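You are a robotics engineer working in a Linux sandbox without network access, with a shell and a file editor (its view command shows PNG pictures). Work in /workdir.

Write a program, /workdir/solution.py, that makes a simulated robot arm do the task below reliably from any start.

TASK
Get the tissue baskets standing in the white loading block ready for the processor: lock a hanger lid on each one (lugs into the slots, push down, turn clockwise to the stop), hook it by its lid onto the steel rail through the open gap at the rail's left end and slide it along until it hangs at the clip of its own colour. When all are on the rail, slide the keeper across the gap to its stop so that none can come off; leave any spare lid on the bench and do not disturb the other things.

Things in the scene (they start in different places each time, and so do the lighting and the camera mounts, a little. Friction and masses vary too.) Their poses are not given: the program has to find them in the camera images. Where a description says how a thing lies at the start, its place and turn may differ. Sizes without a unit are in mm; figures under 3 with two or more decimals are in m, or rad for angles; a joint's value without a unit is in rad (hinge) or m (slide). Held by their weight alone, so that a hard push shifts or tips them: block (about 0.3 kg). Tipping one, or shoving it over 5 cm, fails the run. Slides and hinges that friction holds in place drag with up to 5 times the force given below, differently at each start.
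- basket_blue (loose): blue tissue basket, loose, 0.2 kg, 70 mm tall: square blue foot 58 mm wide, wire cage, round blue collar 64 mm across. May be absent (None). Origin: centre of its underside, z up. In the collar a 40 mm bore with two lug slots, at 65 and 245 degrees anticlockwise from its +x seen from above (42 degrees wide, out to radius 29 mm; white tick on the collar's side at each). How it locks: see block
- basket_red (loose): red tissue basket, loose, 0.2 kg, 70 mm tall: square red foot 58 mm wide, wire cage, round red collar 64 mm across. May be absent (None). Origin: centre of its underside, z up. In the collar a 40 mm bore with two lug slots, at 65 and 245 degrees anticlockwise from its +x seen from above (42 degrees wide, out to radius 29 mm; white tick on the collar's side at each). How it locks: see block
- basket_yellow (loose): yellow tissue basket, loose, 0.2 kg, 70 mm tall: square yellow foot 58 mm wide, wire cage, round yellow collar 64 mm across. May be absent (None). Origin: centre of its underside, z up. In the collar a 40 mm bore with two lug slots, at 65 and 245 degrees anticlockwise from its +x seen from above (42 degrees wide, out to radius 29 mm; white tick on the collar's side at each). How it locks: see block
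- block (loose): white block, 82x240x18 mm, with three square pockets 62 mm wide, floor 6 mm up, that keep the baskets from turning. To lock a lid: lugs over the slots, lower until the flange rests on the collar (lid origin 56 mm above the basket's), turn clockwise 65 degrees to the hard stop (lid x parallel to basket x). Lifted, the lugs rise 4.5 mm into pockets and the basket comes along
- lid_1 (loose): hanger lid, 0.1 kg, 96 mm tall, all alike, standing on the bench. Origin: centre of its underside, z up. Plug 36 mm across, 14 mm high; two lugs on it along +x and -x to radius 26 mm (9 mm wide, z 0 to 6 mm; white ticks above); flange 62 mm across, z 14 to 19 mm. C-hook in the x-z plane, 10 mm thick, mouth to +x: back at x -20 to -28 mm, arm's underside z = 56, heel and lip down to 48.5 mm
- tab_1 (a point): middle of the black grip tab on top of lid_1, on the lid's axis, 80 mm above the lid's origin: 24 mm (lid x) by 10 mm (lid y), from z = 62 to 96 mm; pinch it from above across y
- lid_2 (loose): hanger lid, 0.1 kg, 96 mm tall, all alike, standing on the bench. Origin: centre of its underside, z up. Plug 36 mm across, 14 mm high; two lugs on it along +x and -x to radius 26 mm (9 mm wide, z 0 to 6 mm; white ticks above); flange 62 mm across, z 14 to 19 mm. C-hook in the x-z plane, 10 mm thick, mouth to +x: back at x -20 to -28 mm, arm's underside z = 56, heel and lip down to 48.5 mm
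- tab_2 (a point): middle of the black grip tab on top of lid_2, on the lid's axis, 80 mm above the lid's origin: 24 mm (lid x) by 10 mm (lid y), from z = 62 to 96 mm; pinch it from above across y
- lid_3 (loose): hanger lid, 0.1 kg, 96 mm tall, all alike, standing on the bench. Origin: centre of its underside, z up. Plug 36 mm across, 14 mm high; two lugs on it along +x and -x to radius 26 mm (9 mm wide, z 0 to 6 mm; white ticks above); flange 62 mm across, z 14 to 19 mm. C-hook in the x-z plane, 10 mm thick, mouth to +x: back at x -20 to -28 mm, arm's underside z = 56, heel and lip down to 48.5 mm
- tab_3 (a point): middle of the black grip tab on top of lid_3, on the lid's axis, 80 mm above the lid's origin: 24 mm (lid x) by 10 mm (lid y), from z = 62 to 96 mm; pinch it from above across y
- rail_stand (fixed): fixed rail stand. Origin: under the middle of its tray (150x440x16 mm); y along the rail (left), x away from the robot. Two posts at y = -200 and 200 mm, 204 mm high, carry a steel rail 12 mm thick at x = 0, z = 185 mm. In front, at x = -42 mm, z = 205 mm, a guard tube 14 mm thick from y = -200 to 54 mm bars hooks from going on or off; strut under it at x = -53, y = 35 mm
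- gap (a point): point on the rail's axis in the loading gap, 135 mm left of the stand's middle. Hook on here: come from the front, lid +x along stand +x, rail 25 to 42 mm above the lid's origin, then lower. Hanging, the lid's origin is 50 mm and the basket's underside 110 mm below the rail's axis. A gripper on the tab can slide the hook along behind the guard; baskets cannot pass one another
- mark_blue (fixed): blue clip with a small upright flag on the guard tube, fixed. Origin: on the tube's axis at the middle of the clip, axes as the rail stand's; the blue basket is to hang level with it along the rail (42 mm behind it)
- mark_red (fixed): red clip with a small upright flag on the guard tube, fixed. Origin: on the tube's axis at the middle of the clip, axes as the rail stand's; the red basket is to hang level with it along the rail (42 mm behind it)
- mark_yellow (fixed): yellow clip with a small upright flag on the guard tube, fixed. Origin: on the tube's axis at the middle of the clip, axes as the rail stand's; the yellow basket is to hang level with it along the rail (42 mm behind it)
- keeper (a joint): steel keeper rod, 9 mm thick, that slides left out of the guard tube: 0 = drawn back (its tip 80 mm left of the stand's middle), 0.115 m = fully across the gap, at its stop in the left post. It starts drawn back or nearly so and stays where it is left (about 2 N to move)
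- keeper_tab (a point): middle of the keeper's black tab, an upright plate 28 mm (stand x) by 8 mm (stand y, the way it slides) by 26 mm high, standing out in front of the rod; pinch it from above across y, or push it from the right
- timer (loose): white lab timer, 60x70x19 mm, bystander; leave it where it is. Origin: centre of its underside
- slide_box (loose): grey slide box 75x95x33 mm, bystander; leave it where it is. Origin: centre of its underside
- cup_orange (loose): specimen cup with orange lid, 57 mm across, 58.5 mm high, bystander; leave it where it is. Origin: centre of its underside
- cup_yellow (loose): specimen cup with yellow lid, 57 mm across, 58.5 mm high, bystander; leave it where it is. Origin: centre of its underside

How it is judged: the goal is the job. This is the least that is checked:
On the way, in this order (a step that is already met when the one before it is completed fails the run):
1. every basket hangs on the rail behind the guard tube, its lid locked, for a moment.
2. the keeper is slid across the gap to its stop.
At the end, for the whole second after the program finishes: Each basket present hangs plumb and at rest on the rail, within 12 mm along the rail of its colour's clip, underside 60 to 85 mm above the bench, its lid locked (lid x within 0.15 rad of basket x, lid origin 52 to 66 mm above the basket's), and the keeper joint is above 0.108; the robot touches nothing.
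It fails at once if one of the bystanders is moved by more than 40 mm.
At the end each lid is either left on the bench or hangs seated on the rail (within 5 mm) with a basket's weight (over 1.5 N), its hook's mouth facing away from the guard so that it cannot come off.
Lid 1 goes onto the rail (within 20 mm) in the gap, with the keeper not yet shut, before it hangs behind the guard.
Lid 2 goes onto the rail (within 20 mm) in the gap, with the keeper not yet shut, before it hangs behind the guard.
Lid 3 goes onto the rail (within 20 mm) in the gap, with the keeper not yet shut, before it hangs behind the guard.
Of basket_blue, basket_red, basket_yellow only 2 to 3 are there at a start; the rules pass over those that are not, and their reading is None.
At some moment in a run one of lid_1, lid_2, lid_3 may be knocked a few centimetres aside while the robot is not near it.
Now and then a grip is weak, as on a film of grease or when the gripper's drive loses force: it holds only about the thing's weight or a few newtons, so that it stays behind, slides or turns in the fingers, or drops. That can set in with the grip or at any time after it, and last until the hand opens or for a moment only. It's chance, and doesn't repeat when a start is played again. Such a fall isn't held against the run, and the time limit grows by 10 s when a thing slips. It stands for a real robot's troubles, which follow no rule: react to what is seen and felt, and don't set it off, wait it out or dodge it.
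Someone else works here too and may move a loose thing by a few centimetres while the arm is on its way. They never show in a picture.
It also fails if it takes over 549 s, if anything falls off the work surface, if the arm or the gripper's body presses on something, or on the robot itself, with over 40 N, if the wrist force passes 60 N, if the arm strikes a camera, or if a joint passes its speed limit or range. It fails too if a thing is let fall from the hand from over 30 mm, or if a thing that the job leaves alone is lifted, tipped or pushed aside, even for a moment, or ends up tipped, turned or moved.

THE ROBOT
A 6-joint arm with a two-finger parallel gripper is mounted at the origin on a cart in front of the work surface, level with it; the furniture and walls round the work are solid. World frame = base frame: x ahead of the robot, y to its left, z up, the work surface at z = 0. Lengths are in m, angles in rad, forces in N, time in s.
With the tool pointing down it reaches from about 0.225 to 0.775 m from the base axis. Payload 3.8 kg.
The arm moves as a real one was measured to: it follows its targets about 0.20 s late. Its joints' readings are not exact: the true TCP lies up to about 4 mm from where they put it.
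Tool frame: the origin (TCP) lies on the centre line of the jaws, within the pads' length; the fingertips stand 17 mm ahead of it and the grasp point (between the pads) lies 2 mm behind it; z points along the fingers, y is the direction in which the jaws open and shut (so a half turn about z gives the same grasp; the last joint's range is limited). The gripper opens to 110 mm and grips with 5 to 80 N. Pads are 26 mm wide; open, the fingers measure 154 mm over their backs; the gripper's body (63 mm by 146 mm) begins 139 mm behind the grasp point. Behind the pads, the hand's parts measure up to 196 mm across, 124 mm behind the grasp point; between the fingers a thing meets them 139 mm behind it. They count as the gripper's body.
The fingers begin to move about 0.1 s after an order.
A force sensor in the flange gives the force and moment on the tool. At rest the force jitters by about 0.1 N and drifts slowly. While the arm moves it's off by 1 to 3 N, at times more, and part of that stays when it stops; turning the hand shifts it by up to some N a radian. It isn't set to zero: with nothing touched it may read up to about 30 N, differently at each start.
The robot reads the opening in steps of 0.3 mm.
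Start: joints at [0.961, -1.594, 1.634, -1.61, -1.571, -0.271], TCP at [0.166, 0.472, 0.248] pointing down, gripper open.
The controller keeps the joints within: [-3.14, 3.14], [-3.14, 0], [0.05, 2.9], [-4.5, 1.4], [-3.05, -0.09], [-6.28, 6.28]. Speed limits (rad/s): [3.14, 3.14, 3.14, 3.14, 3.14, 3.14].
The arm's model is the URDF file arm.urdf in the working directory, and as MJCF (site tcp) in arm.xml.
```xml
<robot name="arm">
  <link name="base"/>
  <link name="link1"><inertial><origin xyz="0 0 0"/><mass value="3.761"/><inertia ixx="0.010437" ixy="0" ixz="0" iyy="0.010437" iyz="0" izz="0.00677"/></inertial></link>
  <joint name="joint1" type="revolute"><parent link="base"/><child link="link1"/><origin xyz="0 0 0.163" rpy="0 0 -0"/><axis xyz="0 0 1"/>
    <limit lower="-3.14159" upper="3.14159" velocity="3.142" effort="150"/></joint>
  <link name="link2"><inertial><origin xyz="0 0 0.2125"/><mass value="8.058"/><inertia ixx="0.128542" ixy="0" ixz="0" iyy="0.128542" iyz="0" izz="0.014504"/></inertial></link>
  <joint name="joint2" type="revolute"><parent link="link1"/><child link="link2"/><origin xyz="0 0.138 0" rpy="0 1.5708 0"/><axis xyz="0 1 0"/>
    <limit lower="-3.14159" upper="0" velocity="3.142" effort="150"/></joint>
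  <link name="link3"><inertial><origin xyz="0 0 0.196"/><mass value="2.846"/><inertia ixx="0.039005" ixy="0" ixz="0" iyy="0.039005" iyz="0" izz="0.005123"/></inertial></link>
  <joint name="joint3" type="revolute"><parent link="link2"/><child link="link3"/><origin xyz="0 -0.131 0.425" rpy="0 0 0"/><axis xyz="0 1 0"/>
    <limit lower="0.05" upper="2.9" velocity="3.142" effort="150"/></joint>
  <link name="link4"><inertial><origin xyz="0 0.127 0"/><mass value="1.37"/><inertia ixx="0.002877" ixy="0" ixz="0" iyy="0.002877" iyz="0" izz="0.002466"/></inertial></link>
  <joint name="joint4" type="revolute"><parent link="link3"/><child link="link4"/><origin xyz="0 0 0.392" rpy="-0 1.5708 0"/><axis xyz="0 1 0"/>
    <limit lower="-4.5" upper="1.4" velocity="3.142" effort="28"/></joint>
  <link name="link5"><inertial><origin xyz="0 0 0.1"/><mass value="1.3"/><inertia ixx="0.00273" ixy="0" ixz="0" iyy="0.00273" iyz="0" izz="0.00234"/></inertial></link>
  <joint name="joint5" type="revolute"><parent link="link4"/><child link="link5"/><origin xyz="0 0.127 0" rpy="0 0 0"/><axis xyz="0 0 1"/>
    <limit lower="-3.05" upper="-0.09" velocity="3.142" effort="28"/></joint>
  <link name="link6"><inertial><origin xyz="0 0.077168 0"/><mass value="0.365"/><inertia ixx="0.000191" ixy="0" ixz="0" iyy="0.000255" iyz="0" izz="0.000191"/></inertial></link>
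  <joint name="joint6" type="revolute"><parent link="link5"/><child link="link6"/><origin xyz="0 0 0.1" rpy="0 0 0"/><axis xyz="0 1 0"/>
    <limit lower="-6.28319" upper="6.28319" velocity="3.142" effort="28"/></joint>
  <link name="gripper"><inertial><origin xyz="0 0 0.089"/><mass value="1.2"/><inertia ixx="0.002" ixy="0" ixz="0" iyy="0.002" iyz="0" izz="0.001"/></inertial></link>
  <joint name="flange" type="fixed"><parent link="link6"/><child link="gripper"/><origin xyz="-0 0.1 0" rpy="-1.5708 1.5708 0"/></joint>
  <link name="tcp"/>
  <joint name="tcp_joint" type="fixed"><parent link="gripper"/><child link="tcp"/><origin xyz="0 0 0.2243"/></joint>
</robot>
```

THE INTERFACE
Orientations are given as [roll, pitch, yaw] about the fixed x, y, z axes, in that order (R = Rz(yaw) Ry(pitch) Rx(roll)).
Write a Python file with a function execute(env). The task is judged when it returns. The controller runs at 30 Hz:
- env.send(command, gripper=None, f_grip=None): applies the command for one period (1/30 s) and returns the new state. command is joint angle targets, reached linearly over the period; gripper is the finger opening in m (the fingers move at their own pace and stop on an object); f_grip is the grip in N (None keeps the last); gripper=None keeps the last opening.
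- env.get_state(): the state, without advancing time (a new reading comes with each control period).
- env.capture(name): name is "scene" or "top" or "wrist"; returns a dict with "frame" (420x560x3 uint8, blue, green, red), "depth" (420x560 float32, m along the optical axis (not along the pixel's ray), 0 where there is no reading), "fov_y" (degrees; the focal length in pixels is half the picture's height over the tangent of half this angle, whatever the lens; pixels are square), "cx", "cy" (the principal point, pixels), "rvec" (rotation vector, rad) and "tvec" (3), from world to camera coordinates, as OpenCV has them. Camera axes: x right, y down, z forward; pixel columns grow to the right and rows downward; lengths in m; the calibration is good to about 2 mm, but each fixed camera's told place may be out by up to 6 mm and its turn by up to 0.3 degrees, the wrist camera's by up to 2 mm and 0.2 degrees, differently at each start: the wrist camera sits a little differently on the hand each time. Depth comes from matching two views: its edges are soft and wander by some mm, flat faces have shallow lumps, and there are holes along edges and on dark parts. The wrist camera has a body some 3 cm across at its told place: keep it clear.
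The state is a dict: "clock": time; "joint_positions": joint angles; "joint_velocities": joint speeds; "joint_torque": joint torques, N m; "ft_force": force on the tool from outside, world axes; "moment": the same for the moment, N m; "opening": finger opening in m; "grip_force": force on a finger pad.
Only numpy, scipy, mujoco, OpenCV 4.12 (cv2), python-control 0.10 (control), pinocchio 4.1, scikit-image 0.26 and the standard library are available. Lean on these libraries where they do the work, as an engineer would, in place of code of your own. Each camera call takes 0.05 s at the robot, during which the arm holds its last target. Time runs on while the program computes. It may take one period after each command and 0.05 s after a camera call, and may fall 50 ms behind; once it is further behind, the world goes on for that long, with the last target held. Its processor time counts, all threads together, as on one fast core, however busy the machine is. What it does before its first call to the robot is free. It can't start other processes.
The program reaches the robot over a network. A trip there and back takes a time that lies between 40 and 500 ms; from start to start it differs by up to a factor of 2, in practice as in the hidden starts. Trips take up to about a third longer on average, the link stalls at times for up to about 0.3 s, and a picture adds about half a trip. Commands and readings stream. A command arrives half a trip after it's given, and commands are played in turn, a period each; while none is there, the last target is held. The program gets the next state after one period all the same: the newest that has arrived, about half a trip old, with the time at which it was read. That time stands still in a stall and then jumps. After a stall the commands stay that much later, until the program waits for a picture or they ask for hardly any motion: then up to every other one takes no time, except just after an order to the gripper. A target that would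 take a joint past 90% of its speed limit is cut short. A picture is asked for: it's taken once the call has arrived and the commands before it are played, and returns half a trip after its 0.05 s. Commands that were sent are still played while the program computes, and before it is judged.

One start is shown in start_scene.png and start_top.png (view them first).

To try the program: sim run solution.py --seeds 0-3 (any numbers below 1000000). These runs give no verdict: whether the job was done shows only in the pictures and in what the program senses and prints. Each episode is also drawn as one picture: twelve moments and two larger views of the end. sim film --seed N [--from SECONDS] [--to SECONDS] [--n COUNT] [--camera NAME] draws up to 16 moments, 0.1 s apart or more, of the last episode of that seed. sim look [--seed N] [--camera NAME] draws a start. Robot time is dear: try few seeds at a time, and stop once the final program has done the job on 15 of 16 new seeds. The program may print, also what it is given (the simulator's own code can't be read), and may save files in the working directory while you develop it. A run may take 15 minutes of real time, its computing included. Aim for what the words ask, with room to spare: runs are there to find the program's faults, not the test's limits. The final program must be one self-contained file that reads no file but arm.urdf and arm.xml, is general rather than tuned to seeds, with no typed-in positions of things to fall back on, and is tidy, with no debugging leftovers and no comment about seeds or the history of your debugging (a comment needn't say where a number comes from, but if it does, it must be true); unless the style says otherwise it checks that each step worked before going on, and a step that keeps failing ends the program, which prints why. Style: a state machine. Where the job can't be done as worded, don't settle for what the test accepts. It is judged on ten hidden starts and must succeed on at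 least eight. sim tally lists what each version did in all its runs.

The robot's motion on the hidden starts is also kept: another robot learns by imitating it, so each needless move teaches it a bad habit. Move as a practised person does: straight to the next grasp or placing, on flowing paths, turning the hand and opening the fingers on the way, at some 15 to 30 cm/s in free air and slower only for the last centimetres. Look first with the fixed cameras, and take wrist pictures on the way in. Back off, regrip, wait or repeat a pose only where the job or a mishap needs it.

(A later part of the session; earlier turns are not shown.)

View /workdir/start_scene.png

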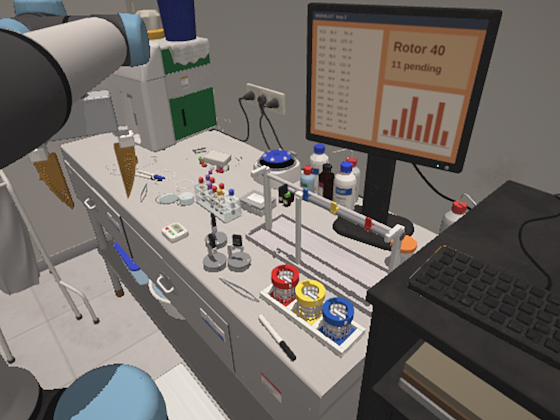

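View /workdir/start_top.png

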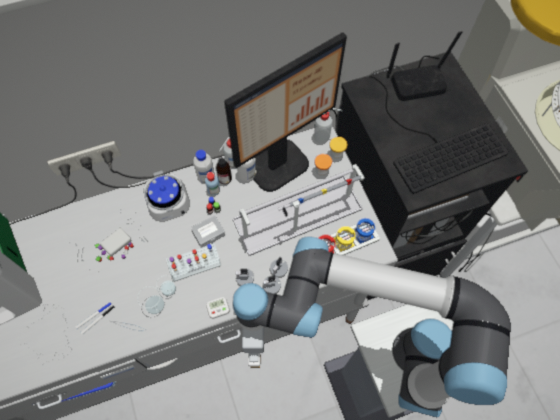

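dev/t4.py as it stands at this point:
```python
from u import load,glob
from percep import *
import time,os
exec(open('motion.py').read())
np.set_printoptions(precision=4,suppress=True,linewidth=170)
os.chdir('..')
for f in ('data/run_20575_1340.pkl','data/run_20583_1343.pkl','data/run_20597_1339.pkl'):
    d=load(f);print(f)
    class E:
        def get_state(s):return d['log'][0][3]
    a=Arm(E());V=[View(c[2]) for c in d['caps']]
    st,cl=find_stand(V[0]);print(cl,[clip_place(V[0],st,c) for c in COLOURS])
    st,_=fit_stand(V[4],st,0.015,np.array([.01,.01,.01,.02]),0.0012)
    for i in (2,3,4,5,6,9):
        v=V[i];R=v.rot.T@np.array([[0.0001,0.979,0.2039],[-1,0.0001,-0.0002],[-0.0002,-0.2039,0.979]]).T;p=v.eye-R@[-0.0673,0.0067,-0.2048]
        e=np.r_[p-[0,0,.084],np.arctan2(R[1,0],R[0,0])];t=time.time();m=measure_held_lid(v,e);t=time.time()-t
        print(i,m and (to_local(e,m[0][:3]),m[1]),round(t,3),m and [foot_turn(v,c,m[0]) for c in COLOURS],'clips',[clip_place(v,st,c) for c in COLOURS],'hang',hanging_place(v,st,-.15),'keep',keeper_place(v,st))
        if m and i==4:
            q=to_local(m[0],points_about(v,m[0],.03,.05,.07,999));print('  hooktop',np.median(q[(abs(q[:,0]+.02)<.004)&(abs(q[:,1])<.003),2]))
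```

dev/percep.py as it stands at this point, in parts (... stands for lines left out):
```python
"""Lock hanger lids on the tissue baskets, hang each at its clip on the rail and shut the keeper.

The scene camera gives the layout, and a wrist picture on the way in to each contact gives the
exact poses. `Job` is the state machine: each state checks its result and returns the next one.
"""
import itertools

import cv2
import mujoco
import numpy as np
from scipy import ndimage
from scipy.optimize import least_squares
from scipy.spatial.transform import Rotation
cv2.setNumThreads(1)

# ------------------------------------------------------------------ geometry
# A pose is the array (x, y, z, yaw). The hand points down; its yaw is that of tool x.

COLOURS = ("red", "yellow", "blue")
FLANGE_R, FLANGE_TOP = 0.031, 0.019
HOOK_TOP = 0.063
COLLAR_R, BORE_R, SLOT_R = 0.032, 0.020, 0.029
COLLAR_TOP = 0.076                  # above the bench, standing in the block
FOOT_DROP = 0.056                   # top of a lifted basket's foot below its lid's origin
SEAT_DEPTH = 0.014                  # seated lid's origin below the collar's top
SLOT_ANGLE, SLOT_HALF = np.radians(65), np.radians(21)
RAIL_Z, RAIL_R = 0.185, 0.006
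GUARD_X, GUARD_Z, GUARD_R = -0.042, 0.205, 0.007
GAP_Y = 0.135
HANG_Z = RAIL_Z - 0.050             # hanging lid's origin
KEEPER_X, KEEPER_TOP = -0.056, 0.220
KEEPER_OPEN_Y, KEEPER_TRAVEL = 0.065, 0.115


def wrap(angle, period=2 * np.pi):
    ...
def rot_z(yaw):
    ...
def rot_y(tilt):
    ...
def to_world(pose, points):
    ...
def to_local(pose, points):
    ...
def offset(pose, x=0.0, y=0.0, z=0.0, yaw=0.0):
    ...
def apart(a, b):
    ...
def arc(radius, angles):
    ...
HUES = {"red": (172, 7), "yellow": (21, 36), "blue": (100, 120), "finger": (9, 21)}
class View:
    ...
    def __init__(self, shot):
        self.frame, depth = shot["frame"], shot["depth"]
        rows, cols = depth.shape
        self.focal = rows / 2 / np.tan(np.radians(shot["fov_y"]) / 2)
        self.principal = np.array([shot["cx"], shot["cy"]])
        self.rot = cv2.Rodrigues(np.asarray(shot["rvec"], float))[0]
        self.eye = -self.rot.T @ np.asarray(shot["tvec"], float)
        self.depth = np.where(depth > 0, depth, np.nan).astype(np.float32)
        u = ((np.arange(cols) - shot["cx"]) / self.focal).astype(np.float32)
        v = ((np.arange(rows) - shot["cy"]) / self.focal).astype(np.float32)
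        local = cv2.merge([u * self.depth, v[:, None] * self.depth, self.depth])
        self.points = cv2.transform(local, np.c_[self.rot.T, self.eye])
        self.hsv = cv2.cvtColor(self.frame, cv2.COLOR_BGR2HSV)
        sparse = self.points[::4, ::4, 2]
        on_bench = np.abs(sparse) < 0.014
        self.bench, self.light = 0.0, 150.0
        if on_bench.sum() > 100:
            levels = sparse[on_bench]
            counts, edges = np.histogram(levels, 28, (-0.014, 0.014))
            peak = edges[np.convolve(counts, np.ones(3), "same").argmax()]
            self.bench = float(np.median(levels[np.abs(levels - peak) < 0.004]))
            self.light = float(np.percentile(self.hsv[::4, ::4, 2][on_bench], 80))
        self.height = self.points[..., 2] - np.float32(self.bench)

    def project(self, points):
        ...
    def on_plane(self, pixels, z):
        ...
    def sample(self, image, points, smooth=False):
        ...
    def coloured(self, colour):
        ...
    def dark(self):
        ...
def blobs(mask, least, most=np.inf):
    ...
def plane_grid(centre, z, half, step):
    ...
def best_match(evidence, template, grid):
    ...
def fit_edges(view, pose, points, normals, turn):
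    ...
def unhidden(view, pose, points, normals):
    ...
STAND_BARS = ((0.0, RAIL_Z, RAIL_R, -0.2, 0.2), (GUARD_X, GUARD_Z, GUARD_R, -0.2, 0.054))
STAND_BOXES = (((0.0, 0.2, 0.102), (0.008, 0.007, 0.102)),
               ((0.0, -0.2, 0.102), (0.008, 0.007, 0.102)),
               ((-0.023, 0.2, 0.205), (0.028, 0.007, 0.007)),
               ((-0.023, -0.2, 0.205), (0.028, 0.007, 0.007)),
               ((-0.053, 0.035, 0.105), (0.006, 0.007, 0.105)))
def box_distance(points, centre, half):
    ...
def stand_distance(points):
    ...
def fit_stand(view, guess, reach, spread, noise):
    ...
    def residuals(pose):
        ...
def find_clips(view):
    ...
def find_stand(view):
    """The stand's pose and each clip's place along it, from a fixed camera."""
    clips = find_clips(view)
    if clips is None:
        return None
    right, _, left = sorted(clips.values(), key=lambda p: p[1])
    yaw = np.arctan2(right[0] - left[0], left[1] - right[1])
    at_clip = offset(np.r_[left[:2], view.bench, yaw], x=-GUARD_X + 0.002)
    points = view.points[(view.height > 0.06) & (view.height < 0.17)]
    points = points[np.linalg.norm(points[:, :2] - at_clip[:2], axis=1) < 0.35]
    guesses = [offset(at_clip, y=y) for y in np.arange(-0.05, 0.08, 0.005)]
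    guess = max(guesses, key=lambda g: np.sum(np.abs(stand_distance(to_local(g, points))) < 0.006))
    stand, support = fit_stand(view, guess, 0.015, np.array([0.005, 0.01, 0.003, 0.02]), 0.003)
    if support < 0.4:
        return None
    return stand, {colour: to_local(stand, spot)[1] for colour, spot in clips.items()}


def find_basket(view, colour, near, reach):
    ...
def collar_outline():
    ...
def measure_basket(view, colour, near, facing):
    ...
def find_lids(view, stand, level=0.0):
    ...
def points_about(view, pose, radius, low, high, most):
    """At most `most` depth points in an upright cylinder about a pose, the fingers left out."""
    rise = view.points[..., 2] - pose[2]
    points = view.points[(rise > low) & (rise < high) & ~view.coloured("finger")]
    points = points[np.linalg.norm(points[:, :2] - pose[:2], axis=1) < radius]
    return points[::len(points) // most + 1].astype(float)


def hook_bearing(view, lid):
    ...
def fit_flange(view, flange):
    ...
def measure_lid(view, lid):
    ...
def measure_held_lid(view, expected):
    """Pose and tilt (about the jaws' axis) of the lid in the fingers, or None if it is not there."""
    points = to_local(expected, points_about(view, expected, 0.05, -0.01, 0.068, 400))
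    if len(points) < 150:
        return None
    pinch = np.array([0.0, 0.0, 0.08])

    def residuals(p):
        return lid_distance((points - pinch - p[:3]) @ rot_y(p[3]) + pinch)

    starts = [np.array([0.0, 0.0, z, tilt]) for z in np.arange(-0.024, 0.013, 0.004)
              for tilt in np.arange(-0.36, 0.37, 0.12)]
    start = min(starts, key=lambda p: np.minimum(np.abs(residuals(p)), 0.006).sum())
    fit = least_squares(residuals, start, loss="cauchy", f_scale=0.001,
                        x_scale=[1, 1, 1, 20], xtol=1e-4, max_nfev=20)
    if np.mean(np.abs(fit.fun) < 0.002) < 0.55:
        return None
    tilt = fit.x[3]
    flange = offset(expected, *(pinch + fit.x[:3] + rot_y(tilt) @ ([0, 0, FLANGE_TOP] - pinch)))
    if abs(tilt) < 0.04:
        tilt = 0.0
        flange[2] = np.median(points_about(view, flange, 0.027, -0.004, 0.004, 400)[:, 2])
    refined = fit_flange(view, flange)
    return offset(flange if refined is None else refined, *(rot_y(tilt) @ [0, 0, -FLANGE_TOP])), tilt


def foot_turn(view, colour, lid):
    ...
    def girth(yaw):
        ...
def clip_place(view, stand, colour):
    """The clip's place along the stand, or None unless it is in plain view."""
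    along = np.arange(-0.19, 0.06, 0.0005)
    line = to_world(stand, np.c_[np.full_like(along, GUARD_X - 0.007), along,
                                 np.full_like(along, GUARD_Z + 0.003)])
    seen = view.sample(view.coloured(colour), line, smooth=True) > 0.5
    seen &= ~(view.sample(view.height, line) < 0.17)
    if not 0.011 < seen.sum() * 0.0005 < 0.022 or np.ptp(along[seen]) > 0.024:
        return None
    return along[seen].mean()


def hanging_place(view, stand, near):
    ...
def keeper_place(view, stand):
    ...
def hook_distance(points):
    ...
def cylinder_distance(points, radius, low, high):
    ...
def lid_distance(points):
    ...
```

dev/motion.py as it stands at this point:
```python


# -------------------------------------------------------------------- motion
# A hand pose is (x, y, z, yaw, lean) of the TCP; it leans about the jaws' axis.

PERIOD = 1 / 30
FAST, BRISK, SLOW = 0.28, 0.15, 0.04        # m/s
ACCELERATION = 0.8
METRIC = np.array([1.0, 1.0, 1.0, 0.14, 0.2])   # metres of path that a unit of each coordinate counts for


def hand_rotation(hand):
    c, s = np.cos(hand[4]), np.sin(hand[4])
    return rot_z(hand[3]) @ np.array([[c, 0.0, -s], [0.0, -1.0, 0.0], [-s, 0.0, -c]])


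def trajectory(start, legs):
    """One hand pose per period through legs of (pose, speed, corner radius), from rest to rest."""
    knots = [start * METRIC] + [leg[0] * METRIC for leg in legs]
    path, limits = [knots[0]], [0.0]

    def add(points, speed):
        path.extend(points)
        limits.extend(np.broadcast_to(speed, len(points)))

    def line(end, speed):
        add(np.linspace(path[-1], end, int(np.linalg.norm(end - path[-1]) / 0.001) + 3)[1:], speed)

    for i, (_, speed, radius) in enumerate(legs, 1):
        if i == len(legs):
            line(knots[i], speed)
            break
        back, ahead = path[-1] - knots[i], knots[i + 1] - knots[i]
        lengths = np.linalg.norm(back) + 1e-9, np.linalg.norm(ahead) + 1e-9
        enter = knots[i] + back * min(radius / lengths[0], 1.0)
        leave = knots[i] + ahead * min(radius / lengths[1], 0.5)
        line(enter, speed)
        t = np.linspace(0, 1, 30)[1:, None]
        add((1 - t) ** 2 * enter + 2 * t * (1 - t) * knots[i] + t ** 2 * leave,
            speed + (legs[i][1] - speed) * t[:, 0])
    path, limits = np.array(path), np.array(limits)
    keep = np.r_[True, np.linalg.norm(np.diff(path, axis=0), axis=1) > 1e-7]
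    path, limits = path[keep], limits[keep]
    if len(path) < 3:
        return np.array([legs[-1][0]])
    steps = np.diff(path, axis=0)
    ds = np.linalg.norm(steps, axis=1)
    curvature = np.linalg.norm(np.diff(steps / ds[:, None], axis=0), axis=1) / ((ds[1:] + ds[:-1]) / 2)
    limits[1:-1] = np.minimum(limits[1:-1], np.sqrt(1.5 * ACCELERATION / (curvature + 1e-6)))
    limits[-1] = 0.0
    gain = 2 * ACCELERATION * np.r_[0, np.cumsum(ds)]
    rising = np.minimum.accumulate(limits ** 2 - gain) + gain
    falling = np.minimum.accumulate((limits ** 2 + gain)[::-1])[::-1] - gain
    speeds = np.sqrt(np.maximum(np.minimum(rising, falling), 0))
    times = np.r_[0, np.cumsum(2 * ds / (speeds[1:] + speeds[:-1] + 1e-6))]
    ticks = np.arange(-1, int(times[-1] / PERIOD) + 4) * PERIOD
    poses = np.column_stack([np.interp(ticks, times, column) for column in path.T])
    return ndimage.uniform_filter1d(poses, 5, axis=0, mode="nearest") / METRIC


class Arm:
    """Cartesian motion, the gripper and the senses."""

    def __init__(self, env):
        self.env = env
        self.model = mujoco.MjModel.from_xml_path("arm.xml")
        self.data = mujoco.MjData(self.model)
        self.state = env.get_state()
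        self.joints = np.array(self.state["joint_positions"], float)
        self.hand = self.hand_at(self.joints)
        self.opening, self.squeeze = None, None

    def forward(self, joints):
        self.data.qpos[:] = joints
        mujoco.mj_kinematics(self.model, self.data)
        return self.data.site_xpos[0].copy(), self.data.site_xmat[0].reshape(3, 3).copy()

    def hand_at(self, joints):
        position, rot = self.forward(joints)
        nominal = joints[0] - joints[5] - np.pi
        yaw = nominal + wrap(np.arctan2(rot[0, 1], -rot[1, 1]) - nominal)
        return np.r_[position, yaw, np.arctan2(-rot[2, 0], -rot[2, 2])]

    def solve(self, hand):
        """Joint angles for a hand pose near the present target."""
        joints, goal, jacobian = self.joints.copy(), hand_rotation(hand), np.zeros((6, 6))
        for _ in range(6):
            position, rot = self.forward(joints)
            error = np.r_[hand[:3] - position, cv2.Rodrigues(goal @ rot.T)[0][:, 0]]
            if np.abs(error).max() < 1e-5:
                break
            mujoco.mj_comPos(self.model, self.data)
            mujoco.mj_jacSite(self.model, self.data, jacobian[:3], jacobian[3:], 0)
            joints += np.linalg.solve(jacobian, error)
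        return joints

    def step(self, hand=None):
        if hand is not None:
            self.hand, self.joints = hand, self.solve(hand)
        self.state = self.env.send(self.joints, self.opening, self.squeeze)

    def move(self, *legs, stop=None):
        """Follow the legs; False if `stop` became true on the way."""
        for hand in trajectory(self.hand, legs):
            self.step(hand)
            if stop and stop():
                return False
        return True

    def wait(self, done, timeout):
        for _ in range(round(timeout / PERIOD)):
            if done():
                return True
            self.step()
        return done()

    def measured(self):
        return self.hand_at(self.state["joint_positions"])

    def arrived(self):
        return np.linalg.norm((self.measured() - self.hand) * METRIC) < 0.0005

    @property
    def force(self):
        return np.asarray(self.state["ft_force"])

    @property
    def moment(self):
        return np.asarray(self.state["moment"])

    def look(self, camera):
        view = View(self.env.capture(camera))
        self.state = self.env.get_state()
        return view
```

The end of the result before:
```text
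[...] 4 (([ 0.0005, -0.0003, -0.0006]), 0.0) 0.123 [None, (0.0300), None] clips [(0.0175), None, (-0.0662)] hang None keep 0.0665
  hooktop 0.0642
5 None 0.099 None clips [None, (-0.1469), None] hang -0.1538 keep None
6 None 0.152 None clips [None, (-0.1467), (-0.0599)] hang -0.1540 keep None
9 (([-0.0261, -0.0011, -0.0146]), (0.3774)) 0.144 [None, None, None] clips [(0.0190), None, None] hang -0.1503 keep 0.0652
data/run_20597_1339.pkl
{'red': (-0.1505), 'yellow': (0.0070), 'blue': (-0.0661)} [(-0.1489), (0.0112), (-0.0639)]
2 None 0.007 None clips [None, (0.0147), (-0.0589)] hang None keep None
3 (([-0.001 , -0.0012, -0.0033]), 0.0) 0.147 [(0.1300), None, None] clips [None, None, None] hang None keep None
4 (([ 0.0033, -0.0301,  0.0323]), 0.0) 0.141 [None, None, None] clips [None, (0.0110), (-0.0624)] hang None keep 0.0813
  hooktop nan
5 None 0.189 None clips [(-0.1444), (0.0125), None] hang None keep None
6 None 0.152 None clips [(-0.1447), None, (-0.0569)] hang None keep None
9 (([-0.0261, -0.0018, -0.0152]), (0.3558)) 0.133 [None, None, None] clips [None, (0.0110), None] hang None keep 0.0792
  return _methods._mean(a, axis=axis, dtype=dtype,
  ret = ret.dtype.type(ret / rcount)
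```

```bash
cd /workdir/dev; python - <<'E'
s=open('percep.py').read()
s=s.replace('''    return along[seen].mean()
''','''    side = np.clip((to_local(stand, view.eye)[1] - along[seen].mean()) / 0.05, -1, 1)
    return along[seen].mean() + side * (np.ptp(along[seen]) - CLIP_WIDTH) / 2   # the near end is sharp
''').replace("GAP_Y = 0.135","CLIP_WIDTH = 0.014\nGAP_Y = 0.135").replace("HOOK_TOP = 0.063","HOOK_TOP = 0.064")
s=s.replace('''GUARD_X - 0.007), along,
                                 np.full_like(along, GUARD_Z + 0.003)])''','''GUARD_X - 0.006), along,
                                 np.full_like(along, GUARD_Z + 0.0035)])''').replace("< 0.022 or np.ptp(along[seen]) > 0.024","< 0.028 or np.ptp(along[seen]) > 0.028")
s=s.replace('''    starts = [np.array([0.0, 0.0, z, tilt]) for z in np.arange(-0.024, 0.013, 0.004)
              for tilt in np.arange(-0.36, 0.37, 0.12)]
    start = min(starts, key=lambda p: np.minimum(np.abs(residuals(p)), 0.006).sum())
''','''    start = np.zeros(4)
    if np.mean(np.abs(residuals(start)) < 0.003) < 0.7:
        starts = [np.array([0.0, 0.0, z, tilt]) for z in np.arange(-0.024, 0.013, 0.004)
                  for tilt in np.arange(-0.36, 0.37, 0.12)]
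        start = min(starts, key=lambda p: np.minimum(np.abs(residuals(p)), 0.006).sum())
''').replace('''    if np.mean(np.abs(fit.fun) < 0.002) < 0.55:
        return None
    tilt''','''    if np.mean(np.abs(fit.fun) < 0.002) < 0.55 or abs(fit.x[1]) > 0.006:
        return None
    tilt''').replace('''        flange[2] = np.median(points_about(view, flange, 0.027, -0.004, 0.004, 400)[:, 2])
''','').replace('''    if abs(tilt) < 0.04:
        tilt = 0.0
''','''    if abs(tilt) < 0.04:
        tilt = 0.0
        face = points_about(view, flange, 0.027, -0.004, 0.004, 400)
        if len(face) < 50:
            return None
        flange[2] = np.median(face[:, 2])
''')
s=s.replace('''    rise = view.points[..., 2] - pose[2]
    points = view.points[(rise > low) & (rise < high) & ~view.coloured("finger")]
''','''    rise = view.points[..., 2] - np.float32(pose[2])
    points = view.points[(rise > low) & (rise < high) & ~view.fingers]
''').replace('''        self.height = view''','XX').replace('''        self.height = self.points[..., 2] - np.float32(self.bench)
''','''        self.height = self.points[..., 2] - np.float32(self.bench)
        self.fingers = self.coloured("finger")
''')
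s=s.replace('''    return stand, {colour: to_local(stand, spot)[1] for colour, spot in clips.items()}''','''    return stand, {colour: clip_place(view, stand, colour) or to_local(stand, spot)[1]
                   for colour, spot in clips.items()}''')
open('percep.py','w').write(s)
E
OMP_NUM_THREADS=1 python t4.py 2>&1| sed -E 's/np.float64//g;s/array//g;s/(\.[0-9]{4})[0-9]+/\1/g'
```

```text
data/run_20575_1340.pkl
{'red': (0.0210), 'yellow': (-0.0734), 'blue': (-0.1519)} [(0.0210), (-0.0734), (-0.1519)]
2 (([ 0.    , -0.0026, -0.0007]), 0.0) 0.096 [None, None, (-0.7)] clips [(0.0236), (-0.0694), None] hang None keep None
3 (([-0.    , -0.002 , -0.0004]), 0.0) 0.081 [None, None, (0.0900)] clips [None, None, None] hang None keep None
4 (([-0.0004, -0.002 , -0.0008]), 0.0) 0.115 [None, None, (6.6613e-16)] clips [(0.0200), (-0.0719), None] hang None keep 0.0684
  hooktop 0.0636
5 None 0.094 None clips [None, (-0.0709), (-0.1502)] hang -0.1554 keep None
6 None 0.149 None clips [(0.0225), (-0.0709), (-0.1507)] hang -0.1554 keep None
9 (([-0.0253, -0.0016, -0.0147]), (0.3792)) 0.131 [None, None, None] clips [(0.0205), (-0.0724), None] hang -0.1508 keep 0.0650
data/run_20583_1343.pkl
{'red': (0.0185), 'yellow': (-0.1514), 'blue': (-0.0669)} [(0.0185), (-0.1514), (-0.0669)]
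2 (([ 0.0003, -0.0002, -0.0005]), 0.0) 0.063 [None, (-0.7), (0.6900)] clips [None, (-0.1464), None] hang None keep None
3 (([ 0.0008, -0.0007,  0.    ]), 0.0) 0.076 [None, (0.0900), None] clips [None, None, None] hang None keep None
4 (([ 0.0005, -0.0003, -0.0006]), 0.0) 0.075 [None, (0.0300), None] clips [(0.0175), None, (-0.0649)] hang None keep 0.0665
  hooktop 0.0641
5 None 0.097 None clips [None, (-0.1472), (-0.0634)] hang -0.1538 keep None
6 None 0.143 None clips [(0.0215), (-0.1469), (-0.0634)] hang -0.1540 keep None
9 (([-0.0261, -0.0011, -0.0146]), (0.3774)) 0.131 [None, None, None] clips [(0.0191), (-0.1485), (-0.0654)] hang -0.1503 keep 0.0652
data/run_20597_1339.pkl
{'red': (-0.1479), 'yellow': (0.0115), 'blue': (-0.0619)} [(-0.1479), (0.0115), (-0.0619)]
2 None 0.004 None clips [None, (0.0150), (-0.0580)] hang None keep None
3 (([-0.001 , -0.0012, -0.0033]), 0.0) 0.137 [(0.1300), None, None] clips [None, None, None] hang None keep None
4 None 0.113 None clips [None, (0.0120), (-0.0619)] hang None keep 0.0813
5 None 0.151 None clips [(-0.1446), (0.0135), (-0.0604)] hang None keep None
6 None 0.151 None clips [(-0.1451), (0.0130), (-0.0604)] hang None keep None
9 (([-0.0261, -0.0018, -0.0152]), (0.3558)) 0.134 [None, None, None] clips [(-0.147), (0.0114), (-0.0614)] hang None keep 0.0792
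```

```bash
cd /workdir/dev; python - <<'E'
s=open('motion.py').read()
s=s.replace('''    c, s = np.cos(hand[4]), np.sin(hand[4])
    return rot_z(hand[3]) @ np.array([[c, 0.0, -s], [0.0, -1.0, 0.0], [-s, 0.0, -c]])
''','''    return rot_z(hand[3]) @ rot_y(hand[4]) @ np.diag([1.0, -1.0, -1.0])


def stand_clearance(hand, opening, stand, keeper):
    """Least distance between the hand and the parts of the stand that face the robot."""
    bars = (((-0.049, -0.2, 0.21), (-0.049, 0.054, 0.21)),          # guard
            ((-0.049, -0.16, 0.228), (-0.049, 0.03, 0.228)),        # flags
            ((-0.046, 0.054, 0.208), (-0.046, keeper + 0.016, 0.208)),
            ((-0.070, keeper, 0.194), (-0.070, keeper, KEEPER_TOP)),
            ((-0.070, keeper, KEEPER_TOP), (-0.042, keeper, KEEPER_TOP)),
            ((-0.059, 0.035, 0.0), (-0.059, 0.035, 0.212)),         # strut
            ((-0.051, 0.2, 0.21), (0.0, 0.2, 0.21)),
            ((-0.051, -0.2, 0.21), (0.0, -0.2, 0.21)),
            ((-0.004, -0.2, 0.188), (-0.004, 0.2, 0.188)))          # rail
    points = to_world(stand, np.vstack([np.linspace(a, b, 25) for a, b in bars]))
    points = (points - hand[:3]) @ hand_rotation(hand)
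    jaw = opening / 2
    boxes = ((-0.017, 0.01, 0.013, jaw + 0.013), (0.01, 0.04, 0.013, jaw + 0.027),
             (0.04, 0.103, 0.014, jaw + 0.04), (0.103, 0.13, 0.02, jaw + 0.043),
             (0.141, 0.225, 0.032, 0.073))
    return min(box_distance(points, (0, 0, -(low + high) / 2), (x, y, (high - low) / 2)).min()
               for low, high, x, y in boxes) - 0.004
''')
a=s.index('    def move(self')
s=s[:a]+'''    def move(self, *legs, stop=None):
        """Follow the legs; False if `stop` became true on the way."""
        poses = trajectory(self.hand, legs)
        for i, hand in enumerate(poses):
            stride = np.linalg.norm((hand - self.hand) * METRIC)
            self.step(hand)
            if stop and stop():
                if stride > 0.1 * PERIOD:       # too fast to stop dead: brake along the path
                    for at in i + np.cumsum(np.linspace(1, 0, 8)[1:-1]):
                        self.step(np.array([np.interp(at, np.arange(len(poses)), c) for c in poses.T]))
                return False
        return True

    def hold(self, duration):
        for _ in range(round(duration / PERIOD)):
            self.step()

    def wait(self, done, timeout=2.0):
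        for _ in range(round(timeout / PERIOD)):
            if done():
                return True
            self.step()
        return done()

    def measured(self):
        return self.hand_at(self.state["joint_positions"])

    def settled(self):
        near = np.linalg.norm((self.measured() - self.hand) * METRIC) < 0.0025
        return near and np.abs(self.state["joint_velocities"]).max() < 0.02

    def holding(self):
        return 0.005 < self.state["opening"] < 0.014

    def empty(self):
        return self.state["opening"] < 0.005

    @property
    def force(self):
        return np.asarray(self.state["ft_force"])

    def pinch(self):
        """Close the fingers; True once they report a grip on a tab."""
        self.hold(0.1)
        self.opening = 0.0
        self.wait(lambda: self.state["opening"] < 0.014 and
                  (self.state["grip_force"] > 0.7 * SQUEEZE or self.empty()))
        return self.holding()

    def release(self, opening):
        """Open the fingers and give them time to part."""
        self.opening = opening
        self.hold(0.3)

    def press(self, legs, direction, reach):
        """Follow legs that end at a surface, then creep on by up to `reach` until it is felt.

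        Returns the force along `direction`, or None if the way was blocked or nothing was felt."""
        goal, free = legs[-1][0], [self.force]

        def push():
            return (np.median(free[-15:], axis=0) - self.force) @ direction

        def blocked():
            if (goal - self.measured())[:3] @ direction < 0.003:
                return False
            free.append(self.force)
            return push() > BLOCKED

        if self.move(*legs, stop=blocked):
            self.wait(lambda: blocked() or self.settled() or push() > BLOCKED)
        if blocked() or (goal - self.measured())[:3] @ direction > 0.003:
            self.move((self.measured() - np.r_[0.002 * direction, 0, 0], BRISK, 0))
            return None
        if push() < TOUCH:
            self.move((goal + np.r_[reach * direction, 0, 0], CREEP, 0), stop=lambda: push() > TOUCH)
            if not self.wait(lambda: push() > TOUCH, 0.7):
                return None
        return push()

    def look(self, camera):
        view = View(self.env.capture(camera))
        self.state = self.env.get_state()
        return view

    def learn_mount(self, view):
        """Note where the wrist camera sits, from a picture taken at rest."""
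        position, rot = self.forward(self.state["joint_positions"])
        self.mount = (view.eye - position) @ rot, view.rot @ rot

    def hand_in(self, view):
        """The hand's pose at the moment of a wrist picture."""
        rot = view.rot.T @ self.mount[1]
        yaw = self.hand[3] + wrap(np.arctan2(rot[0, 1], -rot[1, 1]) - self.hand[3])
        return np.r_[view.eye - rot @ self.mount[0], yaw, np.arctan2(-rot[2, 0], -rot[2, 2])]
'''
s=s.replace("FAST, BRISK, SLOW = 0.28, 0.15, 0.04        # m/s","FAST, BRISK, GENTLE, SLOW, CREEP = 0.28, 0.16, 0.08, 0.035, 0.0015      # m/s\nSQUEEZE, TOUCH, BLOCKED = 18.0, 3.5, 12.0                               # N")
s=s.replace("self.opening, self.squeeze = None, None","self.opening, self.mount = None, None").replace("self.opening, self.squeeze)","self.opening, SQUEEZE)")
open('motion.py','w').write(s)
E
cat > job.py <<'E'


# ----------------------------------------------------------------------- job

DOWN = np.array([0.0, 0.0, -1.0])
PINCH_Z = 0.084                     # TCP above the lid's origin
WIDE, NARROW = 0.040, 0.028         # openings for looking between the fingers, and for going over a tab
HOVER_Z = 0.17                      # TCP above a lid's origin for its close picture
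OVER_STAND_Z = 0.262                # TCP height at which the fingertips clear the whole stand
STAND_FRONT = -0.115                # stand x beyond which the hand has to keep that height
LID_CARRY_Z, BASKET_CARRY_Z = 0.108, 0.171      # lid's origin, so that the load clears standing lids
IN_BLOCK_Z = COLLAR_TOP - SEAT_DEPTH
POCKET_PLAY = 0.075                 # how far a basket turns in its pocket
MOST_YAW = 3.0                      # keeps the last joint inside its range
TRIES = 4


class Abort(Exception):
    """The job cannot go on."""


class Job:
    """The state machine."""

    def __init__(self, env):
        self.arm = Arm(env)
        self.stand = None
        self.clips = {}                 # colour -> place along the stand
        self.keeper = KEEPER_OPEN_Y     # place of its tab along the stand
        self.waiting = {}               # colour -> rough place of a basket that is not yet hung
        self.lids = []                  # rough poses of the lids on the bench
        self.colour = None              # the basket in work
        self.collar = None              # exact pose of its collar in the block
        self.lid = None                 # the lid in work
        self.after_grasp = None         # the state that follows the grasp of that lid
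        self.grip = None                # TCP in the held lid's frame, and the hand's lean
        self.rest_z = HANG_Z            # height of the lid's origin at which the rail was felt
        self.failures = collections.Counter()

    def run(self):
        state = self.survey
        while state is not None:
            state = state()

    def retry(self, state, reason):
        """Go to `state` after a failed step, unless that failure keeps coming back."""
        print(f"{self.arm.state['clock']:.1f} s: {reason}")
        self.failures[self.colour, reason] += 1
        if self.failures[self.colour, reason] >= TRIES:
            raise Abort(f"{reason} ({TRIES} times)")
        return state

    # ---- poses and paths

    def holding_at(self, lid):
        """The hand pose that puts the held lid upright at a pose."""
        return np.r_[to_world(lid, self.grip[:3]), lid[3], self.grip[3]]

    def on_stand(self, x, y, z):
        return self.holding_at(offset(self.stand, x, y, z))

    def travel(self, goal):
        """Legs that take the empty hand to a pose above the things on the bench, over the stand."""
        here, legs = self.arm.hand, []
        start_x, goal_x = to_local(self.stand, np.array([here[:3], goal[:3]]))[:, 0] - STAND_FRONT
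        over = self.stand[2] + OVER_STAND_Z
        clear = over if start_x > 0 else min(goal[2], here[2] + 0.06)
        if here[2] < clear - 0.01:
            legs.append((np.r_[here[:2], clear, here[3:]], BRISK, 0.02))
        if start_x * goal_x < 0:
            edge = here + (goal - here) * start_x / (start_x - goal_x)
            legs.append((np.r_[edge[:2], max(edge[2], over), edge[3:]], FAST, 0.04))
        return legs + [(goal, FAST, 0)]

    def above(self, lid, height, lean=0.0):
        return np.r_[lid[:2], lid[2] + height, lid[3], lean]

    def room(self, hand, opening):
        return stand_clearance(hand, opening, self.stand, self.keeper)

    # ---- looking

    def look_round(self, camera="wrist"):
        """Take a picture and bring the list of lids on the bench up to date with it."""
        view = self.arm.look(camera)
        seen = find_lids(view, self.stand)

        def gone(lid):
            face = to_world(lid, arc(0.015, np.arange(0, 6.28, 0.4))[0] + [0, 0, FLANGE_TOP])
            return np.mean(view.sample(view.height, face) < 0.007) > 0.5

        self.lids = seen + [lid for lid in self.lids
                            if all(apart(lid, new) > 0.05 for new in seen) and not gone(lid)]
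        return view

    def check_grip(self, view):
        """Measure how the lid sits in the fingers. Returns its pose and tilt, or None if it is gone."""
        hand = self.arm.hand_in(view)
        expected = offset(hand[:4], *-self.grip[:3])
        held = None if self.arm.empty() else measure_held_lid(view, expected)
        if held is not None:
            lid, tilt = held
            lean = hand[4] - tilt if tilt else self.grip[3]
            self.grip = np.r_[to_local(lid, hand[:3]) @ rot_y(tilt), lean]
        return held

    # ---- states

    def survey(self):
        """Find the stand, its clips, the baskets and the lids from where the arm starts."""
        view = self.arm.look("scene")
        found = find_stand(view)
        if found is None:
            return self.retry(self.survey, "the rail stand is not found")
        self.stand, self.clips = found
        in_front = to_world(self.stand, [-0.2, -0.05, 0.0])
        spots = {colour: find_basket(view, colour, in_front, 0.2) for colour in COLOURS}
        self.waiting = {colour: spot for colour, spot in spots.items() if spot is not None}
        self.lids = find_lids(view, self.stand)
        if len(self.waiting) < 2:
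            return self.retry(self.survey, "fewer than two baskets are found")
        self.arm.learn_mount(self.look_round())
        return self.choose

    def choose(self):
        """Take the basket whose clip is farthest along the rail, and the handiest lid."""
        if not self.waiting:
            self.colour = None
            return self.approach_keeper
        self.colour = min(self.waiting, key=self.clips.get)
        if not self.lids:
            return self.retry(self.search, "no standing lid is in sight")
        basket = np.r_[self.waiting[self.colour], self.stand[3] + SLOT_ANGLE, 0.0]
        lids = [np.r_[lid[:3], MOST_YAW - (MOST_YAW - lid[3]) % (2 * np.pi)] for lid in self.lids]

        def effort(lid):
            hand = self.above(lid, PINCH_Z)
            way = sum(np.linalg.norm((hand - end) * METRIC) for end in (self.arm.hand, basket))
            return way + (self.room(hand, NARROW) < 0.015)

        self.lid, self.after_grasp = min(lids, key=effort), self.carry_lid
        return self.approach_lid

    def approach_lid(self):
        """Go above the lid and measure it."""
        level = self.lid[2] - self.stand[2] if self.after_grasp != self.carry_lid else 0.0
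        hover = self.above(self.lid, HOVER_Z)
        if self.room(hover, WIDE) < 0.015:
            hover[2] = max(hover[2], self.stand[2] + OVER_STAND_Z)
        self.arm.opening = WIDE
        self.arm.move(*self.travel(hover))
        view = self.look_round()
        if self.lid[2] - view.bench > 0.03:
            level = self.lid[2] - view.bench
        near = [lid for lid in find_lids(view, self.stand, level) if apart(lid, self.lid) < 0.06]
        if not near:
            self.lids = [lid for lid in self.lids if apart(lid, self.lid) > 0.02]
            return self.retry(self.assess, "the lid is no longer where it was")
        rough = min(near, key=lambda lid: apart(lid, self.lid))
        exact = measure_lid(view, rough)
        self.lid = (rough if exact is None else exact).copy()
        self.lid[3] = hover[3] + wrap(self.lid[3] - hover[3])
        if self.lid[3] > self.arm.joints[0] + np.pi - 0.1:
            self.lid[3] -= 2 * np.pi
        if exact is None:
            return self.retry(self.approach_lid, "the lid cannot be measured")
        return self.grasp_lid

    def grasp_lid(self):
        """Go down over the tab, leaning away from the stand if that is close, and pinch it."""
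        arm, lid = self.arm, self.lid

        def cramped(lean):
            room = min(self.room(self.above(lid, PINCH_Z + up, lean), NARROW) for up in (0, 0.02, 0.04))
            return -min(room, 0.006)

        lean = min((0.0, 0.15, -0.15, 0.3, -0.3), key=cramped)
        self.grip = np.array([0.0, 0.0, PINCH_Z, lean])
        arm.opening, rest = NARROW, arm.force
        entry = self.above(lid, max(PINCH_Z + 0.045, arm.hand[2] - lid[2] - 0.04), lean)
        if not arm.move((entry, BRISK, 0.015), (self.above(lid, PINCH_Z + 0.015, lean), BRISK, 0.01),
                        (self.holding_at(lid), GENTLE, 0),
                        stop=lambda: np.linalg.norm(arm.force - rest) > 1.5 * BLOCKED):
            return self.retry(self.let_go, "the fingers met something on the way to the tab")
        if not arm.pinch():
            return self.retry(self.let_go, "the fingers missed the tab")
        self.lids = [other for other in self.lids if apart(other, lid) > 0.04]
        return self.after_grasp

    def carry_lid(self):
        """Lift the lid and bring it short of the basket, so that the camera sees both."""
        arm = self.arm
        spot = self.waiting[self.colour]
        short = offset(np.r_[spot[:2], self.stand[2] + LID_CARRY_Z, self.stand[3] + SLOT_ANGLE], x=0.066)
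        short[:3] -= rot_z(self.stand[3])[:, 0] * max(to_local(self.stand, short[:3])[0] + 0.11, 0.0)
        goal = self.holding_at(short)
        legs = [(goal, FAST, 0)]
        if arm.hand[2] < goal[2] - 0.005:
            legs.insert(0, (np.r_[arm.hand[:2], goal[2], arm.hand[3:]], FAST, 0.035))
        if not arm.move(*legs, stop=arm.empty):
            return self.retry(self.let_go, "the lid slipped out of the fingers")
        view = arm.look("wrist")
        held = self.check_grip(view)
        if held is None:
            return self.retry(self.let_go, "the lid slipped out of the fingers")
        self.collar = measure_basket(view, self.colour, spot, self.stand[3])
        if self.collar is None:
            self.relocate_baskets(view)
            return self.retry(self.carry_lid, "the basket is not in plain view")
        self.waiting[self.colour] = self.collar[:3]
        print('   grip',self.grip.round(4),'collar',self.collar.round(4))
        if abs(held[1]) > 0.08:
            return self.retry(self.carry_lid, "the lid has turned in the fingers")
        return self.insert_lid

    def relocate_baskets(self, *views):
        for view in views + (self.arm.look("scene"),):
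            spot = find_basket(view, self.colour, self.waiting[self.colour], 0.1)
            if spot is not None:
                self.waiting[self.colour] = spot
                return True
        return False

    def insert_lid(self):
        """Lugs into the slots and down until the flange bears on the collar."""
        def at(height):
            return self.holding_at(offset(self.collar, z=height, yaw=SLOT_ANGLE))

        legs = [(at(0.028), BRISK, 0.016), (at(0.003), GENTLE, 0.004), (at(-SEAT_DEPTH - 0.0005), SLOW, 0)]
        if self.arm.press(legs, DOWN, 0.003) is None:
            return self.retry(self.let_go, "the lid does not seat on the collar")
        return self.lock_lid

    def reseat_lid(self):
        """Push down a lid that was regrasped in its basket."""
        if self.arm.press([(self.arm.hand + np.r_[0.0005 * DOWN, 0, 0], SLOW, 0)], DOWN, 0.006) is None:
            return self.retry(self.let_go, "the lid does not seat on the collar")
        return self.lock_lid

    def lock_lid(self):
        """Turn clockwise until the stop is felt, which is after the basket's play is taken up."""
        arm, torques = self.arm, []
        lid = offset(arm.hand[:4], *-self.grip[:3])
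        stop_yaw = self.collar[3] - POCKET_PLAY
        turn = wrap(lid[3] - stop_yaw + 0.5, np.pi) - 0.5

        def turned(angle):
            return self.holding_at(offset(lid, yaw=-angle))

        def note_torque():
            if lid[3] - arm.measured()[3] < max(turn - 0.1, 0.0) or not torques:
                torques.append(arm.state["moment"][2])
            return arm.settled()

        def at_stop():
            return arm.state["moment"][2] - np.median(torques[-12:]) > 0.04

        legs = [(turned(a), BRISK, 0.01) for a in np.arange(0.25, turn - 0.1, 0.25)]
        arm.move(*legs, (turned(turn + 0.03), GENTLE, 0), stop=lambda: note_torque() and False)
        arm.wait(note_torque)
        print('   torque',np.round(torques[0],3),np.median(torques[-12:]).round(3),arm.state['moment'][2].round(3),arm.force.round(1))
        if not at_stop():
            arm.move((turned(turn + 0.15), 0.015, 0), stop=at_stop)
            if not arm.wait(at_stop, 0.7):
                return self.retry(self.let_go, "the lid's stop is not felt")
        if abs(self.grip[3]) > 0.05:
            return self.retry(self.let_go, "the hand leans too much for the rail")
        return self.carry_basket

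    def carry_basket(self):
        """Lift the basket out, bring it in front of the gap, and look at it and the rail."""
        arm = self.arm
        ready = self.on_stand(-0.06, GAP_Y, BASKET_CARRY_Z)
        legs = [(ready, FAST, 0)]
        if to_local(self.stand, arm.hand[:3])[1] < GAP_Y - 0.03:    # round the keeper's tab
            legs.insert(0, (self.on_stand(-0.135, GAP_Y - 0.012, BASKET_CARRY_Z), FAST, 0.05))
        if arm.hand[2] < ready[2] - 0.005:
            eased = arm.hand + [0, 0, 0.006, 0.03, 0]
            legs[:0] = [(eased, GENTLE, 0.003), (np.r_[eased[:2], ready[2], eased[3:]], FAST, 0.028)]
        if not arm.move(*legs, stop=arm.empty):
            return self.retry(self.let_go, "the basket slipped out of the fingers")
        view = self.look_round()
        held = self.check_grip(view)
        if held is None:
            return self.retry(self.let_go, "the basket slipped out of the fingers")
        turn = foot_turn(view, self.colour, held[0])
        print('   grip',self.grip.round(4),'foot',turn)
        if turn is None:
            return self.retry(self.carry_lid, "the basket did not come with the lid")
        if not self.measure_stand(view):
            return self.retry(self.carry_basket, "the rail cannot be measured")
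        if abs(turn) > 0.1:
            self.lid = offset(self.collar, z=-SEAT_DEPTH, yaw=-turn)
            return self.retry(self.put_back, "the lid is not turned to its stop")
        return self.hook_on

    def measure_stand(self, view):
        """Refine the stand, the clips and the keeper from a wrist picture."""
        stand, support = fit_stand(view, self.stand, 0.015, np.array([0.01, 0.01, 0.01, 0.02]), 0.0012)
        if support < 0.6:
            return False
        self.stand = stand
        places = {colour: clip_place(view, stand, colour) for colour in COLOURS}
        shifts = [y - self.clips[colour] for colour, y in places.items() if y is not None]
        if shifts:
            self.clips = {colour: y + np.mean(shifts) if places[colour] is None else places[colour]
                          for colour, y in self.clips.items()}
        self.keeper = keeper_place(view, stand) or self.keeper
        return True

    def put_back(self):
        """Stand the basket in its pocket again, to finish the turn."""
        seat = self.holding_at(self.lid)
        over = np.r_[seat[:2], self.arm.hand[2], seat[3:]]
        legs = [(self.on_stand(-0.135, GAP_Y - 0.012, BASKET_CARRY_Z), FAST, 0.05), (over, FAST, 0.02),
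                (seat - np.r_[0.022 * DOWN, 0, 0], BRISK, 0.005), (seat, SLOW, 0)]
        if self.arm.press(legs, DOWN, 0.004) is None:
            return self.retry(self.let_go, "the basket does not go back into its pocket")
        return self.lock_lid

    def hook_on(self):
        """Bring the hook's mouth over the rail in the gap and lower it until the rail is felt."""
        mouth_z = RAIL_Z - 0.034
        legs = [(self.on_stand(-0.036, GAP_Y, mouth_z), BRISK, 0.012),
                (self.on_stand(0.0, GAP_Y, mouth_z), GENTLE, 0.004),
                (self.on_stand(0.0, GAP_Y, HANG_Z), SLOW, 0)]
        push = self.arm.press(legs, DOWN, 0.004)
        if push is None:
            return self.retry(self.back_out, "the hook does not find the rail")
        self.rest_z = self.arm.measured()[2] - self.grip[2] - self.stand[2]
        print('   rail',round(push,1),round(self.rest_z,4))
        return self.slide

    def back_out(self):
        """Unhook and go back in front of the gap; a load that has slid down is left on the rail."""
        view = self.arm.look("wrist")
        if hanging_place(view, self.stand, GAP_Y) is not None or self.check_grip(view) is None:
            return self.let_go
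        mouth_z = RAIL_Z - 0.034
        self.arm.move((self.on_stand(0.0, GAP_Y, mouth_z), GENTLE, 0.004),
                      (self.on_stand(-0.036, GAP_Y, mouth_z), GENTLE, 0.012),
                      (self.on_stand(-0.06, GAP_Y, BASKET_CARRY_Z), BRISK, 0))
        return self.carry_basket

    def slide(self):
        """Slide the hook along to its clip, eased just off the rail, and set it down."""
        arm, rest = self.arm, []
        start, end = to_local(self.stand, offset(arm.hand[:4], *-self.grip[:3])[:3])[1], self.clips[self.colour]
        ramp = np.clip(end - start, -0.03, 0.03) / 3

        def snagged():
            return arm.empty() or np.linalg.norm((arm.force - before)[:2]) > 1.5 * BLOCKED

        before = arm.force
        if not arm.move((self.on_stand(0.0, start + ramp / 3, self.rest_z + 0.0025), SLOW, 0.002),
                        (self.on_stand(0.0, end - ramp, self.rest_z + 0.0025), BRISK, 0.004),
                        (self.on_stand(0.0, end, self.rest_z + 0.0005), GENTLE, 0), stop=snagged):
            return self.retry(self.let_go, "the slide along the rail was interrupted")
        return self.leave_hanging

    def leave_hanging(self):
        """Open the fingers and see that the basket hangs level with its clip."""
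        self.arm.hold(0.1)
        self.arm.release(NARROW)
        view = self.arm.look("wrist")
        clip = self.clips[self.colour] = clip_place(view, self.stand, self.colour) or self.clips[self.colour]
        place = hanging_place(view, self.stand, clip)
        print('   hang',place,clip)
        if place is None or abs(place - clip) > 0.006:
            return self.retry(self.let_go, "the basket does not hang at its clip")
        del self.waiting[self.colour]
        return self.choose

    def approach_keeper(self):
        """Go above the keeper's tab and measure it."""
        self.grip[2:] = 0.0
        self.grip[0] = 0.0
        self.arm.opening = NARROW
        self.arm.move(*self.travel(self.on_stand(KEEPER_X - 0.008, self.keeper, OVER_STAND_Z)))
        view = self.arm.look("wrist")
        if not self.measure_stand(view) or keeper_place(view, self.stand) is None:
            return self.retry(self.approach_keeper, "the keeper's tab is not found")
        return self.shut_keeper

    def shut_keeper(self):
        """Pinch the tab and slide the keeper until its stop is felt."""
        arm = self.arm

        def at(y, z=KEEPER_TOP + 0.006):
            return self.on_stand(KEEPER_X - 0.008, y, z)

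        arm.opening = 0.02
        arm.move((at(self.keeper, OVER_STAND_Z - 0.012), GENTLE, 0.008), (at(self.keeper), GENTLE, 0))
        shut = KEEPER_OPEN_Y + KEEPER_TRAVEL
        push = None
        if arm.pinch():
            legs = [(at(max(shut - 0.012, self.keeper)), BRISK, 0.004), (at(shut), SLOW, 0)]
            push = arm.press(legs, rot_z(self.stand[3])[:, 1], 0.005)
        print('   keeper',push,self.keeper,to_local(self.stand,arm.measured()[:3])[1]-self.grip[1],arm.force.round(1))
        arm.release(0.018)
        arm.move((np.r_[arm.hand[:2], self.stand[2] + OVER_STAND_Z, arm.hand[3:]], BRISK, 0))
        self.keeper = keeper_place(arm.look("wrist"), self.stand) or self.keeper
        print('   keeper',self.keeper)
        if self.keeper < shut - (0.002 if push is None else 0.005):
            return self.retry(self.approach_keeper, "the keeper is not at its stop")
        return None

    # ---- recovery

    def let_go(self):
        """Open the hand and rise clear of whatever it held."""
        arm = self.arm
        if not arm.empty():
            arm.release(NARROW)
            arm.move((arm.hand + [0, 0, 0.06, 0, 0], BRISK, 0))
        arm.opening = WIDE
        return self.assess

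    def assess(self):
        """Find out where the basket in work and its lid are now, and take up the job from there."""
        arm = self.arm
        for camera in ("wrist", "scene"):
            view = self.look_round(camera)
            here = to_local(self.stand, arm.hand[:3])
            if camera == "wrist" and here[0] > -0.04:
                for near in np.arange(GAP_Y, self.clips[self.colour] - 0.02, -0.03):
                    place = hanging_place(view, self.stand, near)
                    if place is not None and place > self.clips[self.colour] - 0.04:
                        self.lid, self.after_grasp = offset(self.stand, y=place, z=HANG_Z), self.slide
                        self.rest_z = HANG_Z
                        return self.grasp_lid
            for lid in find_lids(view, self.stand, IN_BLOCK_Z + 0.004):
                lid[3] = self.stand[3] + wrap(lid[3] - self.stand[3])
                in_block = self.collar is not None and apart(lid, self.collar) < 0.012
                self.lid, self.after_grasp = lid, self.reseat_lid if in_block else self.carry_basket
                return self.approach_lid
        spot = find_basket(view, self.colour, self.waiting[self.colour], 0.06)
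        if spot is None:
            return self.retry(self.search, "the basket is not in sight")
        return self.choose

    def search(self):
        """Look down on the bench in front of the stand from higher up."""
        self.arm.opening = WIDE
        self.arm.move(*self.travel(np.r_[offset(self.stand, -0.1, 0.1, 0.3), 0.0]))
        return self.assess


def execute(env):
    try:
        Job(env).run()
    except Abort as reason:
        print(f"Stopped: {reason}")
E
sed -i 's/^import itertools/import collections\nimport itertools/' percep.py
cat > build.sh <<'E'
cd /workdir/dev; cat percep.py motion.py job.py > full.py; cat full.py rec.py > try.py
E
sh build.sh; cd ..; sim run dev/try.py --seeds 0-3
```

```text
seed 0: stopped at 26.76 s: the force at the wrist passed 60 N (26.76 s, 0.12 s of it while the program computed)
  peaks (forces smoothed over 0.04 s; joint_speed as a share of its limit): {'wrist_N': 60.26, 'joint_speed': 0.65}
  printed:
       grip [-0.0006  0.0002  0.0842  0.    ] collar [0.4079 0.1399 0.0776 0.1995]
       torque 0.038 -0.209 -0.21 [ 7.1 -0.  -9.1]
       grip [-0.0011 -0.0006  0.0832  0.    ] foot None
    22.1 s: the basket did not come with the lid
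       grip [ 0.0107 -0.0006  0.0832  0.    ] collar [0.4072 0.1404 0.0776 0.5052]
seed 1: stopped at 21.68 s: the force at the wrist passed 60 N (21.68 s, 0.11 s of it while the program computed)
  peaks (forces smoothed over 0.04 s; joint_speed as a share of its limit): {'wrist_N': 60.74, 'joint_speed': 0.65}
  printed:
       grip [-0.0015  0.0024  0.0845  0.    ] collar [0.457  0.1678 0.079  0.1366]
       torque 0.062 -0.248 -0.248 [-4.1 -4.2 -2. ]
       grip [-0.0015 -0.0017  0.0838  0.    ] foot None
    17.9 s: the basket did not come with the lid
       grip [0.0047 0.0002 0.0838 0.    ] collar [0.4549 0.1663 0.0787 0.3806]
seed 2: stopped at 20.09 s: the force at the wrist passed 60 N (20.09 s, 0.12 s of it while the program computed)
  peaks (forces smoothed over 0.04 s; joint_speed as a share of its limit): {'wrist_N': 60.73, 'joint_speed': 0.65}; upsets: ['lid_1 was moved 19 mm at 2.9 s']
  printed:
       grip [-0.0008  0.0004  0.0841  0.    ] collar [ 0.4503  0.0857  0.077  -0.0524]
       torque -0.029 -0.291 -0.3 [-2.6 -2.9 -7.1]
       grip [-0.0016  0.      0.0833  0.    ] foot None
    18.8 s: the basket did not come with the lid
seed 3: stopped at 35.78 s: the force at the wrist passed 60 N (35.78 s, 0.13 s of it while the program computed)
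  peaks (forces smoothed over 0.04 s; joint_speed as a share of its limit): {'wrist_N': 66.47, 'joint_speed': 0.55}; upsets: ['lid_1 was moved 25 mm at 2.6 s']
  printed:
       grip [-0.0001  0.0007  0.0847  0.    ] collar [ 0.4632  0.0024  0.0789 -0.0005]
       torque -0.019 -0.226 -0.226 [1.6 0.2 6.6]
    18.0 s: the lid's stop is not felt
       torque -0.008 -0.251 -0.259 [2.9 0.4 9.1]
       grip [-0.0005  0.0009  0.0845  0.    ] foot None
    34.5 s: the basket did not come with the lid
seed 0 drawn, picture: /workdir/pics/film_16_0.png
seed 1 drawn, picture: /workdir/pics/film_16_1.png
seed 2 drawn, picture: /workdir/pics/film_16_2.png
seed 3 drawn, picture: /workdir/pics/film_16_3.png
4 run
```

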